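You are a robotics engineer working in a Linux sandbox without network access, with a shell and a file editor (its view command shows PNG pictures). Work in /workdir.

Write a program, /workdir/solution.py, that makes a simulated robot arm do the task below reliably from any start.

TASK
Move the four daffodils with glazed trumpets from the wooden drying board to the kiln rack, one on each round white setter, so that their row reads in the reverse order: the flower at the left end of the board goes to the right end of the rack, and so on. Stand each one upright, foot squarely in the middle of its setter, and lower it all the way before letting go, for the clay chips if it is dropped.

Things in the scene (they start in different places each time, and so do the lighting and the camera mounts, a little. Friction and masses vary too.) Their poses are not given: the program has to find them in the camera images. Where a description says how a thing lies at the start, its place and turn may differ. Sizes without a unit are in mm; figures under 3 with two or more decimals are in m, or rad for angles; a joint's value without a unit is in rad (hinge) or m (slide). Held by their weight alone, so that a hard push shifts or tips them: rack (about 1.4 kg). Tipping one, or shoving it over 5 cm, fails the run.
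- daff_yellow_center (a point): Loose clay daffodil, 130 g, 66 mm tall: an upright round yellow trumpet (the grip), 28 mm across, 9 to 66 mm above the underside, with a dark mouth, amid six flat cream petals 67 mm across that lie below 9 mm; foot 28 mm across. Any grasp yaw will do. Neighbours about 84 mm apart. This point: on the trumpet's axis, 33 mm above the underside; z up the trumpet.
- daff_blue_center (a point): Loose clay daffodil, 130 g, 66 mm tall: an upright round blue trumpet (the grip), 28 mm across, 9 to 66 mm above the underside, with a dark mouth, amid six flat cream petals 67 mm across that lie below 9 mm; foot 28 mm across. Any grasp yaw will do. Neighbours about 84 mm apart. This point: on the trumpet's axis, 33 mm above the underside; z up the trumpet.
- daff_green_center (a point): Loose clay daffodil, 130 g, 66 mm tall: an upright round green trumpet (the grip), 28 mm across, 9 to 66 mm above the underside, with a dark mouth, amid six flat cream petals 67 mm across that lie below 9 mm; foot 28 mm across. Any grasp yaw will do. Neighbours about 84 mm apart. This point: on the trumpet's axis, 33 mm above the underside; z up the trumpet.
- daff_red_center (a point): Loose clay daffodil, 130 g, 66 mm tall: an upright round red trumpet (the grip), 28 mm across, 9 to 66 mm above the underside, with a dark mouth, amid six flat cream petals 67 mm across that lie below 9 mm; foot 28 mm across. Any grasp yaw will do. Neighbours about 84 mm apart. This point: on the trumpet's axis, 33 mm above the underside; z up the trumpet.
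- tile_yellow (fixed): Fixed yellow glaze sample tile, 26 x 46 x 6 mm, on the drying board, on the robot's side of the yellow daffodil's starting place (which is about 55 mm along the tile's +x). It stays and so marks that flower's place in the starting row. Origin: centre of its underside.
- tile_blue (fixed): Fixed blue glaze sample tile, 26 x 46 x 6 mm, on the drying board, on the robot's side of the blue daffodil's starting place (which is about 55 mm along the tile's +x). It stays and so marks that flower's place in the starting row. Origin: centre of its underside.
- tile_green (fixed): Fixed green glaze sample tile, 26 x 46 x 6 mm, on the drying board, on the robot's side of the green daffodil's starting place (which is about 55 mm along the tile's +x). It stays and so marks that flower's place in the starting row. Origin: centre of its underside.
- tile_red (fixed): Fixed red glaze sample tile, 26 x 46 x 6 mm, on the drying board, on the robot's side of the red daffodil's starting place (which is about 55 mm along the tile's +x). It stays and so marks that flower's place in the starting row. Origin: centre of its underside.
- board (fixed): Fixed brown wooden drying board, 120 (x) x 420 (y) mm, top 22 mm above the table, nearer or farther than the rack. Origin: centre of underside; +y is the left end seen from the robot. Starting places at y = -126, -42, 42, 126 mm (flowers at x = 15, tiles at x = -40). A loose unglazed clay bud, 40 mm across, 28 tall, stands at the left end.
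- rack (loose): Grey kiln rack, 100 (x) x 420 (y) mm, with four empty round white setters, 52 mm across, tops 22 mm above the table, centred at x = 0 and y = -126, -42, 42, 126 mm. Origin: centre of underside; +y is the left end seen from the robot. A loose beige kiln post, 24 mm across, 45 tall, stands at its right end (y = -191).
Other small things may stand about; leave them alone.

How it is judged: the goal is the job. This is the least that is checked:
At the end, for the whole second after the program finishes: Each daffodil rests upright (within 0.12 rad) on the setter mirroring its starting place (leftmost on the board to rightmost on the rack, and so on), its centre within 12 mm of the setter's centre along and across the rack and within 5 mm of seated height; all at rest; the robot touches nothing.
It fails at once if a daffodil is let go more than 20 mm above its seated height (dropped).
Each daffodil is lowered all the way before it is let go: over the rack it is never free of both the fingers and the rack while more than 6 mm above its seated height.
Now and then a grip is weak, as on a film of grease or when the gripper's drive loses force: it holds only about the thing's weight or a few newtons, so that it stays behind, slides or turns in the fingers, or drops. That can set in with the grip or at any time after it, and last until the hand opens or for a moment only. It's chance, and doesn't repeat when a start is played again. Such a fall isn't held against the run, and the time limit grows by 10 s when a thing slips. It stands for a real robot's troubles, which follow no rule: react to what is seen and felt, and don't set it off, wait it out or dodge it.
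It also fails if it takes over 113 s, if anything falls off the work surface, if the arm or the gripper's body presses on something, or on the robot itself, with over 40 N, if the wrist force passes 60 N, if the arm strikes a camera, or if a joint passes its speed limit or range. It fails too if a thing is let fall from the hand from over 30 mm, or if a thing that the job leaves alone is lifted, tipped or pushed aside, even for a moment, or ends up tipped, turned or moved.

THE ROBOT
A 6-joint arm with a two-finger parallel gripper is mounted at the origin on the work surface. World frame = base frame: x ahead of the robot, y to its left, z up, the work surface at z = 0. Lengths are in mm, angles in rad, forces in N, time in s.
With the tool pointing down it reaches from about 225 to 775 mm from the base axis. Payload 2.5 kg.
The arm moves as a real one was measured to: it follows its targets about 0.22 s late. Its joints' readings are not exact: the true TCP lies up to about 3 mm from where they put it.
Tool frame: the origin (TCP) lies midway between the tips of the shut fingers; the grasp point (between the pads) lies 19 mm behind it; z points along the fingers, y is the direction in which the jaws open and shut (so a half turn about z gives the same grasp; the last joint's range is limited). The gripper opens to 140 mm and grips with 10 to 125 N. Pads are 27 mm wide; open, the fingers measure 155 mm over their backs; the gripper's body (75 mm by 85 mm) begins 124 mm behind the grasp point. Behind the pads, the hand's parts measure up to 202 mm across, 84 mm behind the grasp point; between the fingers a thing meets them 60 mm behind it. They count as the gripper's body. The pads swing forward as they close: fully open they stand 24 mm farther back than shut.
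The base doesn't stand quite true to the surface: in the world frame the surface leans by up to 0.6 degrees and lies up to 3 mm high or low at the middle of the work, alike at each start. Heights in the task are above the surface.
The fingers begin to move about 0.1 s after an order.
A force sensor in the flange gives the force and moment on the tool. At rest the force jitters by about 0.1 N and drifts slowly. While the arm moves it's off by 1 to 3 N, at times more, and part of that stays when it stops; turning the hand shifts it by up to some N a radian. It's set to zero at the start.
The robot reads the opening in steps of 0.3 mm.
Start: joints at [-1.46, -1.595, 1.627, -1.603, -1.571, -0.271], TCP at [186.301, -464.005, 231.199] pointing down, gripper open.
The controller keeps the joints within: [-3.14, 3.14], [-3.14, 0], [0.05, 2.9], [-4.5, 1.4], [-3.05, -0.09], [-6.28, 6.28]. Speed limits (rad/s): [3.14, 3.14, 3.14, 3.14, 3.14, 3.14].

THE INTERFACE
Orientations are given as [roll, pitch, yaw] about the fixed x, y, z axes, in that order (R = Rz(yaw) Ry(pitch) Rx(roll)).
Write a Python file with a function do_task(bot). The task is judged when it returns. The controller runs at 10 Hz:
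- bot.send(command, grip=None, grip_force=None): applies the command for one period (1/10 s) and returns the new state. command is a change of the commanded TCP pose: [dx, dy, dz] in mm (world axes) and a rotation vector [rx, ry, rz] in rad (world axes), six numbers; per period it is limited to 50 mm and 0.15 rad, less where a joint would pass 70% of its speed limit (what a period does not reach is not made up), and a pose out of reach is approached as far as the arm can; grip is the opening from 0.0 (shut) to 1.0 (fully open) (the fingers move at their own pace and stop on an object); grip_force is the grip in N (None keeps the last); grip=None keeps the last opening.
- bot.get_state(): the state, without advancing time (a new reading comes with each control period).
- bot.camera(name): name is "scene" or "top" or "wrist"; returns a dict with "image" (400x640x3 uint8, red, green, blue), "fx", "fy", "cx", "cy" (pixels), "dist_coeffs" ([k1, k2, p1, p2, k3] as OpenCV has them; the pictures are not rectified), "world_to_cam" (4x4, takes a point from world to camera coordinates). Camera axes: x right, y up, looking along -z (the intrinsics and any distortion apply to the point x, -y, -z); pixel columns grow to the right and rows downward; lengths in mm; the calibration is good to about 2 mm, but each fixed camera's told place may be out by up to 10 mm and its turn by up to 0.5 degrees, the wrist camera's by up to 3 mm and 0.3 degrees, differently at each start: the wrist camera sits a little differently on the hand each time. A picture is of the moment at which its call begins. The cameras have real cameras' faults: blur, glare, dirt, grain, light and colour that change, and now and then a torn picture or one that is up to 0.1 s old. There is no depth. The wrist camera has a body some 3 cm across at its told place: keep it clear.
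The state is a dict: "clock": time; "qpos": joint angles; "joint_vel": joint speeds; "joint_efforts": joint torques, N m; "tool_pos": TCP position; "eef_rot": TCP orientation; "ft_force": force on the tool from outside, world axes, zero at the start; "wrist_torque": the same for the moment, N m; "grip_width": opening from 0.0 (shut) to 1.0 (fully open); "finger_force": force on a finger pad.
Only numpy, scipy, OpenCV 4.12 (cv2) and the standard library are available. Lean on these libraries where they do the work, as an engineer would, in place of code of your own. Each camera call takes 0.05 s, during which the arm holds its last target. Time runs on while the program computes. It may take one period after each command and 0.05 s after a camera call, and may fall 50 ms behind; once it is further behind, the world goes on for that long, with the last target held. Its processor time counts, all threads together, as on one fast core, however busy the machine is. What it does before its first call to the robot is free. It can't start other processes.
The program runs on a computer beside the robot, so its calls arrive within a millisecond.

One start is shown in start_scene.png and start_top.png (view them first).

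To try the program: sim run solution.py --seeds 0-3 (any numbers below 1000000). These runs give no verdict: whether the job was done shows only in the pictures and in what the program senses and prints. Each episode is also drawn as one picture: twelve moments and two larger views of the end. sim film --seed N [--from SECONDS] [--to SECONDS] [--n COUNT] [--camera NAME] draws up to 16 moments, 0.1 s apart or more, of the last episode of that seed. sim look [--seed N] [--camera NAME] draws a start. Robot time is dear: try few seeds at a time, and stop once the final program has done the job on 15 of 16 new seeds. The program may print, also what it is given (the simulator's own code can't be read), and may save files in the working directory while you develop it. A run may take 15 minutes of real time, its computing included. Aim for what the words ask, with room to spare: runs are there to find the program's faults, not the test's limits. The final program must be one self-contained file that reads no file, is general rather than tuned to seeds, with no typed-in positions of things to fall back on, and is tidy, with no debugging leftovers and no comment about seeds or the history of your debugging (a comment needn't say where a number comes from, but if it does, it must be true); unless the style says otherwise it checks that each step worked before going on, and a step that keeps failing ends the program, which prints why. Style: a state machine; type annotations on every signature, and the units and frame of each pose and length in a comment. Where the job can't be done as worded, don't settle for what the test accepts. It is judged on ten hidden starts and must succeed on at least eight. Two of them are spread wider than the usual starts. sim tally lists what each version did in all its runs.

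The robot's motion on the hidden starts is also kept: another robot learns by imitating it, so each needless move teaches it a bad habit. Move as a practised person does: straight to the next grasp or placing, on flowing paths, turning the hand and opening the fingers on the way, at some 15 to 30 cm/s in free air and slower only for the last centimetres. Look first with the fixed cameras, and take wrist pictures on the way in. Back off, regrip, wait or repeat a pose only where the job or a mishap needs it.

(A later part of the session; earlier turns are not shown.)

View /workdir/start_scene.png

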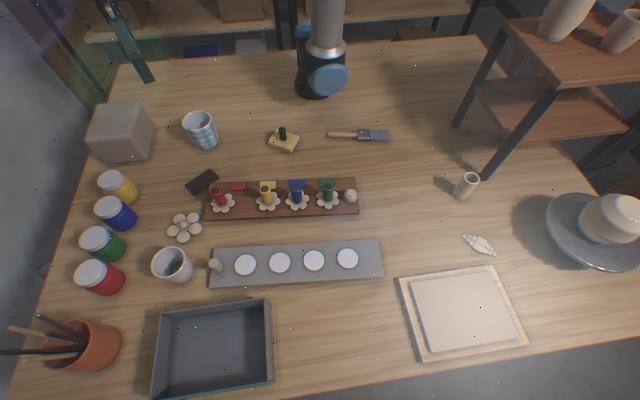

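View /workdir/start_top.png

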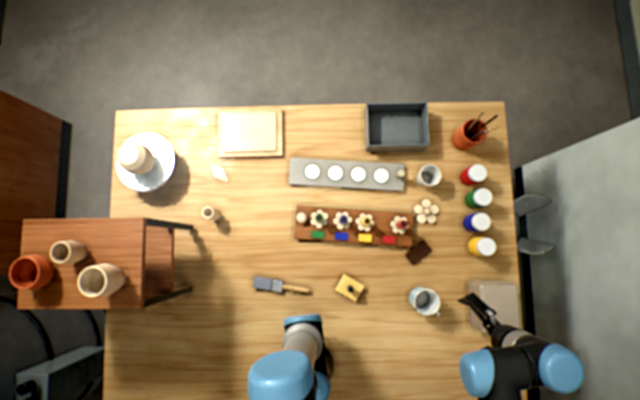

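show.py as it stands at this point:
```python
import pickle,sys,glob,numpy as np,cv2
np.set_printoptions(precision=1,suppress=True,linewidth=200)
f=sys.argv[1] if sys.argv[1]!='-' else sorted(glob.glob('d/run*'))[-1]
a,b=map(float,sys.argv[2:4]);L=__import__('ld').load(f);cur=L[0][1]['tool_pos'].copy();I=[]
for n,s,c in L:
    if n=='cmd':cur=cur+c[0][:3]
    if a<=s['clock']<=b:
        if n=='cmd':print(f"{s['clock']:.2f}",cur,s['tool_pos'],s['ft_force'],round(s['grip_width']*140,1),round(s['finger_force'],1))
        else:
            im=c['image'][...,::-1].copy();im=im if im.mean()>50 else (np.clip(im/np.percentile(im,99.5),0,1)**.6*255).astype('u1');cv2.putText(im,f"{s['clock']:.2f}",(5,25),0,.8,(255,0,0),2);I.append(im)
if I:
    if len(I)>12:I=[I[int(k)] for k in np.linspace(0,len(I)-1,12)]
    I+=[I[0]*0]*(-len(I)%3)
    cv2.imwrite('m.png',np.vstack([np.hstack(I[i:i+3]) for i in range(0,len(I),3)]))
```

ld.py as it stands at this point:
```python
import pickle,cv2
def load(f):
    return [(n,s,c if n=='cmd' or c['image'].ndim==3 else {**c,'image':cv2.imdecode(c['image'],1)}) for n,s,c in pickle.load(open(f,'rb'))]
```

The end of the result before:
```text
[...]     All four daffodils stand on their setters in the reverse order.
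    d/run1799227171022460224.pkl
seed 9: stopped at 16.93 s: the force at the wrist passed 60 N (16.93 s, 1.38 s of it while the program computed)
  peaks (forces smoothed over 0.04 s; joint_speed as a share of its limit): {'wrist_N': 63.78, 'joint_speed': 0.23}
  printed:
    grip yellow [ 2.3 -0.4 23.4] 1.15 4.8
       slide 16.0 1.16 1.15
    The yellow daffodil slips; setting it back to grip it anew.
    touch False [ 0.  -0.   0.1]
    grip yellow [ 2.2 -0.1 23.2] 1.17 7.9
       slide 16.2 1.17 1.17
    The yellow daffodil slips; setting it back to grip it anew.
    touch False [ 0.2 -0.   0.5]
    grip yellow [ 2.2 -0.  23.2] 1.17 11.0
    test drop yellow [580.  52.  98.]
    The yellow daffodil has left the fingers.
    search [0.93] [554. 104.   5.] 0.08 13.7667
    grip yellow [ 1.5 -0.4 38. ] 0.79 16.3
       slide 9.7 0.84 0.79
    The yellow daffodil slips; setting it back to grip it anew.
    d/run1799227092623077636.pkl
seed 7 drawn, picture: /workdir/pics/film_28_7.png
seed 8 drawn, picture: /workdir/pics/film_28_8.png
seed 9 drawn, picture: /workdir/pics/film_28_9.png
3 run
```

```bash
cd /workdir; python3 show.py d/run1799227099054997708.pkl 28.9 31; python3 show.py d/run1799227092623077636.pkl 4.3 6.8;python3 show.py d/run1799227092623077636.pkl 7.7 9; python3 show.py d/run1799227092623077636.pkl 12.5 17 | tail -22; sim film --seed 7 --from 26 --to 30 --n 8 --camera wrist
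```

View /workdir/m.png

```text
28.90 [559.3  -1.1 154.8] [559.5   0.2 168. ] [-0.8  1.   1.3] 49.9 0.0
29.00 [559.3  -1.1 142.8] [559.3  -0.3 162.3] [-1.5  0.1  0.1] 49.9 0.0
29.10 [559.3  -1.1 130.9] [559.1  -0.7 152.9] [0.1 0.7 1.6] 49.9 0.0
29.20 [559.3  -1.1 120. ] [559.1  -1.1 142.1] [ 0.1  0.4 -0.2] 49.9 0.0
29.30 [559.3  -1.1 116. ] [559.2  -1.4 131.4] [ 0.7 -0.4  0.3] 49.9 0.0
29.40 [559.2  -1.  112. ] [559.2  -1.4 123.2] [ 1.  -1.6 -0. ] 49.9 0.0
29.50 [558.8  -0.3 100. ] [559.3  -1.3 117.2] [0.5 0.7 1.6] 49.9 0.0
29.60 [557.1   2.8  82.8] [559.3  -0.8 109.3] [-0.8 -0.6  2. ] 49.9 0.0
29.70 [555.4   5.9  70.6] [558.6   0.7  97.4] [ 0.5 -0.4  0.3] 49.9 0.0
29.80 [553.6   9.   59.1] [557.2   3.   84.5] [-0.4 -0.6 -0.1] 49.9 0.0
29.90 [551.9  12.1  47.7] [555.7   5.8  72.1] [ 0.7 -0.6 -0.2] 49.9 0.0
30.00 [550.8  14.1  40.3] [556.4   8.5  62.1] [10.4 -6.6 64.2] 49.9 29.8
4.32 [658.2  -7.3  44. ] [658.1  -7.1  51.2] [-0.6 -1.2 -0.6] 70.0 0.0
4.42 [658.2  -7.3  44. ] [658.2  -7.2  47.1] [-1.1  0.5 -0.4] 70.0 0.0
4.52 [658.2  -7.3  45.5] [658.2  -7.2  45.3] [-0.9 -1.  -0.4] 70.0 0.0
4.62 [658.2  -7.3  45.5] [658.2  -7.3  45.1] [-0.2 -1.4 -0. ] 47.6 0.0
4.72 [658.2  -7.3  45.5] [658.3  -7.3  45.4] [ 0.2 -2.  -0.4] 27.5 12.9
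4.82 [658.2  -7.3  45.5] [658.3  -7.3  45.4] [-0.  -1.5 -0.3] 27.5 13.0
4.97 [658.2  -7.3  49.5] [658.1  -7.3  45.5] [-0.3 -1.8 -0.7] 27.9 5.6
5.07 [658.2  -7.3  61.5] [658.1  -7.3  47.3] [-0.5 -0.9 -2.1] 27.9 3.0
5.22 [657.   -6.5  88.2] [658.1  -7.2  56.4] [ 0.6 -1.  -2.6] 27.9 2.5
5.37 [658.3  -7.3  56.4] [658.2  -7.   74. ] [-0.1 -1.5  1.8] 27.9 2.5
5.47 [658.3  -7.3  56.4] [658.4  -7.1  70.6] [-0.2 -1.9 -0.7] 27.5 3.3
5.57 [658.3  -7.3  56.4] [658.2  -7.2  63.2] [-0.1 -0.6  0.2] 27.5 4.1
5.67 [658.3  -7.3  56.4] [658.2  -7.2  59.3] [ 0.5 -1.3 -0.2] 27.9 3.4
5.77 [658.3  -7.3  56.4] [658.2  -7.3  57.6] [ 0.5 -1.   0.2] 27.9 3.0
5.87 [658.3  -7.3  56.4] [658.3  -7.3  56.9] [-0.9 -1.3 -0.5] 27.9 3.0
5.97 [658.3  -7.3  55.3] [658.3  -7.3  56.6] [-1.4 -0.9 -0.8] 27.9 3.0
6.07 [658.3  -7.3  54.2] [658.3  -7.3  56.1] [-1.  -1.1 -0.5] 27.9 3.0
6.17 [658.3  -7.3  53.1] [658.3  -7.3  55.2] [-0.7 -1.2 -0.3] 27.9 3.0
6.27 [658.3  -7.3  52. ] [658.3  -7.3  54.2] [-0.1 -1.6 -0.4] 27.9 3.0
6.37 [658.3  -7.3  50.9] [658.3  -7.3  53.2] [-0.5 -1.6 -0.9] 27.9 3.0
6.47 [658.3  -7.3  49.8] [658.3  -7.3  52.1] [-0.5 -1.4 -0.5] 27.9 3.0
6.57 [658.3  -7.3  48.7] [658.3  -7.3  51. ] [-0.8 -0.5 -0.2] 27.9 3.0
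6.67 [658.3  -7.3  47.6] [658.3  -7.3  49.9] [-0.6 -0.7  0.3] 27.9 3.0
6.77 [658.3  -7.3  46.5] [658.3  -7.3  48.8] [-0.7 -1.3 -0.2] 27.9 3.0
7.72 [658.   -6.8  45.5] [658.1  -6.8  44.5] [-0.3 -1.  -0.3] 47.6 0.0
7.82 [658.   -6.8  45.5] [658.1  -6.8  45.1] [-1.6 -0.7 -1.6] 27.5 13.4
7.92 [658.   -6.8  45.5] [658.   -6.8  45.2] [-1.1 -1.2 -2.5] 27.5 13.4
8.07 [658.   -6.8  49.5] [657.9  -6.8  45.4] [-0.6 -1.2 -2.2] 27.5 13.3
8.17 [658.   -6.8  61.5] [657.8  -6.7  47.2] [-1.3 -0.9 -2.3] 27.5 12.7
8.32 [656.8  -6.   88.2] [657.8  -6.7  56.3] [-1.2 -1.8 -3.3] 27.2 11.7
8.47 [658.   -6.8  56.3] [658.   -6.5  73.9] [-0.4 -1.4  0.7] 26.9 11.7
8.57 [658.   -6.8  56.3] [658.3  -6.6  70.7] [-0.6 -0.6  0.8] 26.9 13.3
8.67 [658.   -6.8  56.3] [658.1  -6.7  63.3] [ 0.5 -1.   0.6] 26.9 16.1
8.77 [658.   -6.8  56.3] [658.1  -6.7  59.4] [ 0.4 -0.8  1.6] 26.9 17.6
8.87 [658.   -6.8  56.3] [658.1  -6.8  57.8] [ 0.2 -1.   0.9] 26.9 18.2
8.97 [658.   -6.8  56.3] [658.1  -6.8  57. ] [ 0.  -1.1  1.1] 26.9 18.5
13.37 [575.2 111.7 170. ] [561.1 115.1 163.7] [-1.  -1.7 -0.2] 70.0 0.0
13.47 [575.2 111.7 170. ] [568.4 113.3 166.9] [-0.5 -1.4 -1.1] 70.0 0.0
13.57 [575.2 111.7 170. ] [572.3 112.4 168.7] [-0.8 -1.2 -1.5] 70.0 0.0
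13.67 [575.2 111.7 170. ] [574.  111.9 169.4] [-0.8 -0.8 -0.8] 70.0 0.0
13.77 [575.2 111.7 170. ] [574.7 111.8 169.7] [-0.6 -2.  -1.5] 70.0 0.0
14.97 [573.1 110.6 166.7] [575.2 111.6 169.9] [-0.6 -1.6 -0.9] 70.0 0.0
15.12 [564.3 106.4 148.3] [573.8 110.9 167.5] [ 0.2 -0.8  0.6] 49.9 0.0
15.22 [561.3 105.  124.8] [570.5 109.1 159.5] [-1.2 -1.5  0.9] 49.9 0.0
15.38 [561.1 104.8  88.9] [565.  106.4 137.2] [-1.2 -1.2  0.7] 49.9 0.0
15.47 [561.1 104.8  73.9] [563.6 105.5 116.5] [-0.9 -2.  -1.1] 49.9 0.0
15.62 [561.1 104.8  55.9] [562.  105.   87.8] [-1.1 -1.3  0.8] 49.9 0.0
15.72 [561.1 104.8  44. ] [561.8 104.9  72.8] [-0.6 -0.6 -0.1] 49.9 0.0
15.88 [561.1 104.8  36. ] [561.3 104.8  53.7] [ 0.1 -2.  -0.7] 49.9 0.0
15.97 [561.1 104.8  36. ] [561.2 104.8  45.2] [-0.1 -0.8 -0.6] 49.9 0.0
16.07 [561.1 104.8  37.5] [561.1 104.8  40.1] [-1.4 -1.4 -0.4] 49.9 0.0
16.18 [561.1 104.8  37.5] [561.  104.8  38.2] [-1.5 -0.8  0.9] 28.5 14.4
16.27 [561.1 104.8  37.5] [561.2 104.8  38. ] [-3.1 -0.7  6.4] 28.5 12.2
16.43 [561.1 104.8  41.5] [561.2 104.9  38.1] [-2.5 -0.9  3.6] 28.5 12.1
16.52 [561.1 104.8  53.5] [560.6 104.9  39. ] [  5.   -1.  -21.7] 27.9 12.3
16.68 [560.7 105.   82.6] [560.2 104.9  46.9] [  8.4  -0.3 -26.7] 27.2 12.5
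16.82 [561.2 104.8  46.9] [561.  105.   65.5] [ 2.4 -0.3 -6.8] 24.9 8.7
16.93 [561.2 104.8  46.9] [563.7 104.9  65.4] [-19.6   1.7  80.1] 12.0 41.0
picture: /workdir/pics/part_0_7.png
```

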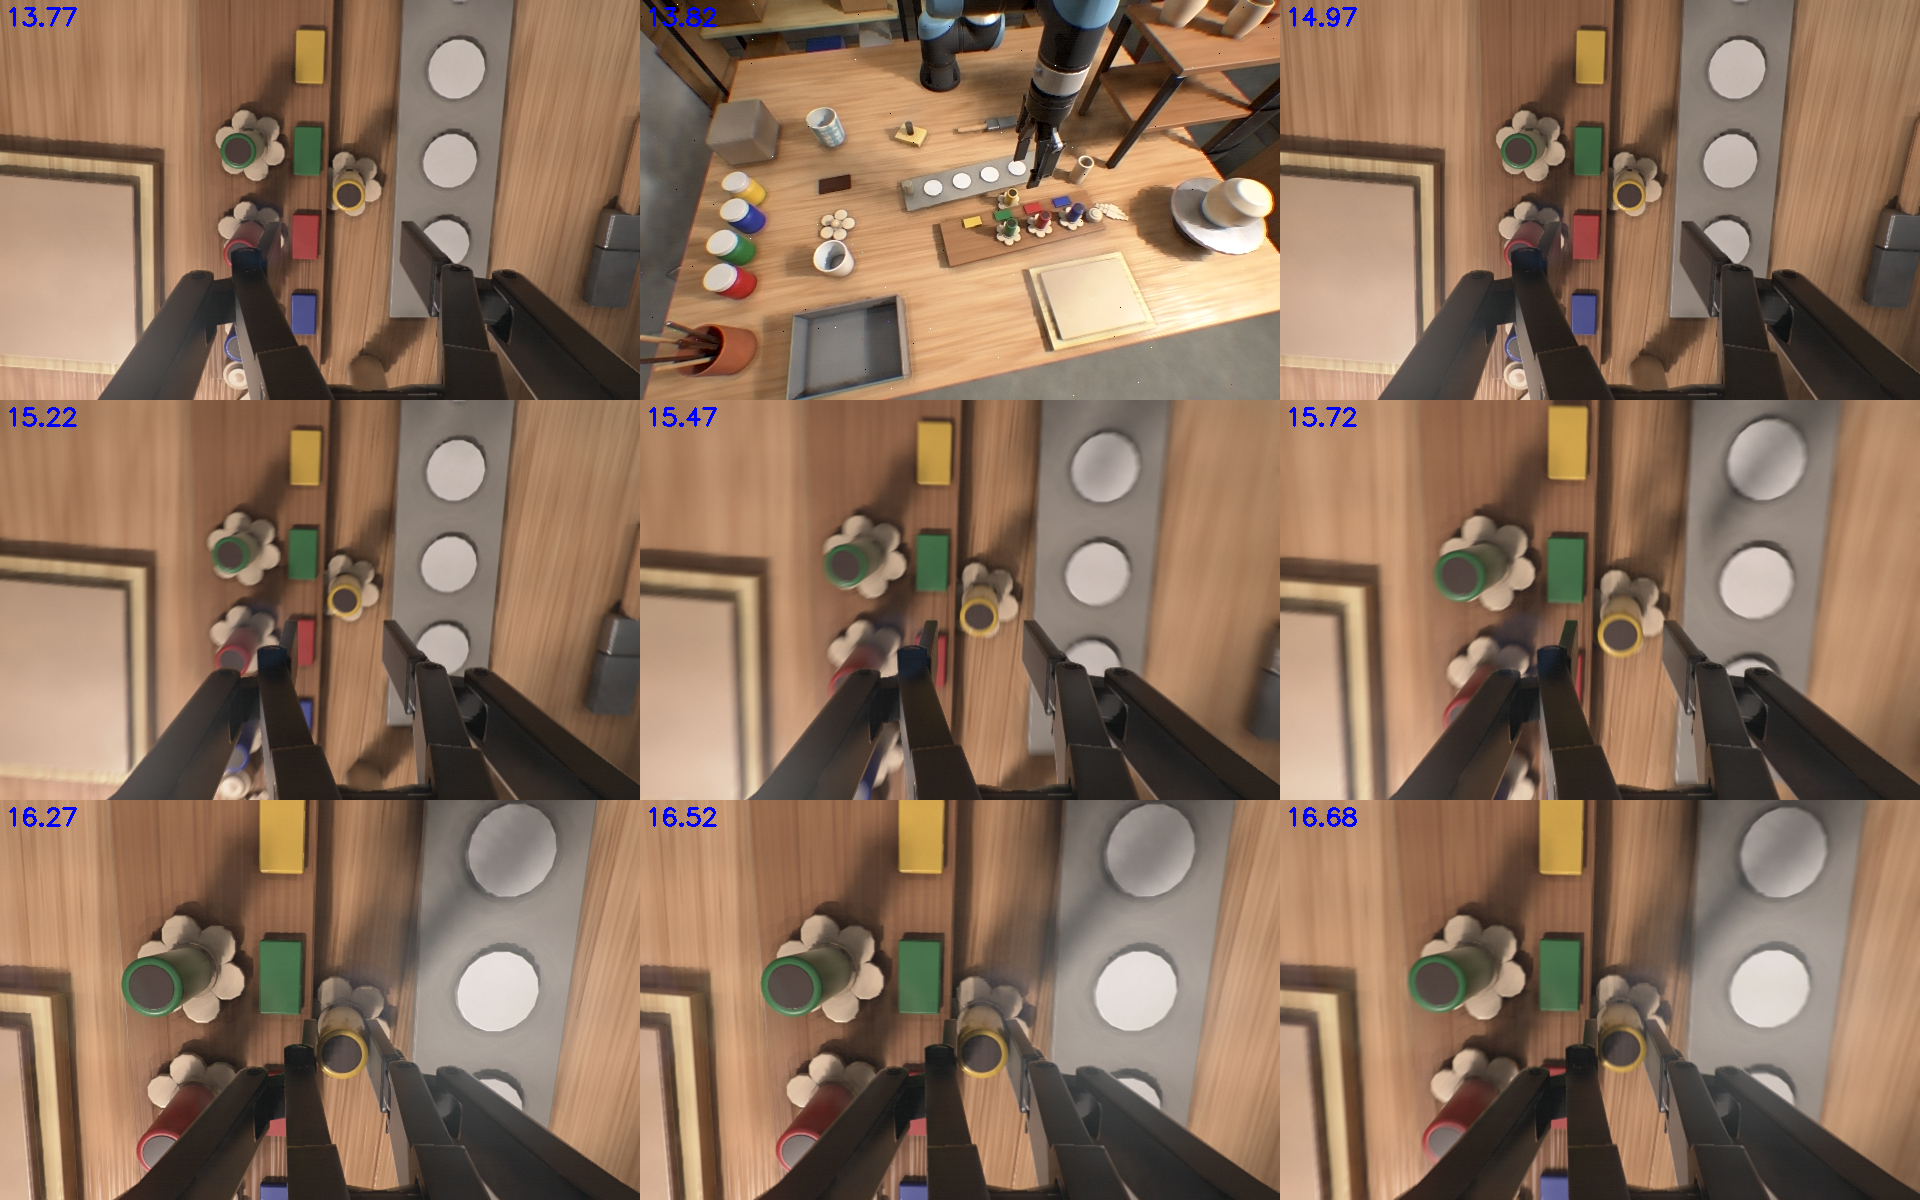

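View /workdir/pics/part_0_7.png

```bash
cd /workdir; python3 -c "
from ld import *
import numpy as np
T=[]
for f,t in(('d/run1799227099054997708.pkl',26),('d/run1799227092623077636.pkl',13)):
    L=load(f)
    for i,(n,s,c) in enumerate(L):
        if n=='scene' and t<s['clock']<t+1:
            T.append(np.hstack([cv2.resize(L[i-1][2]['image'][60:260,200:440],(720,600),interpolation=2),cv2.resize(c['image'][160:260,270:450],(1080,600),interpolation=2)])[...,::-1])
cv2.imwrite('m.png',np.vstack(T))"
```

View /workdir/m.png

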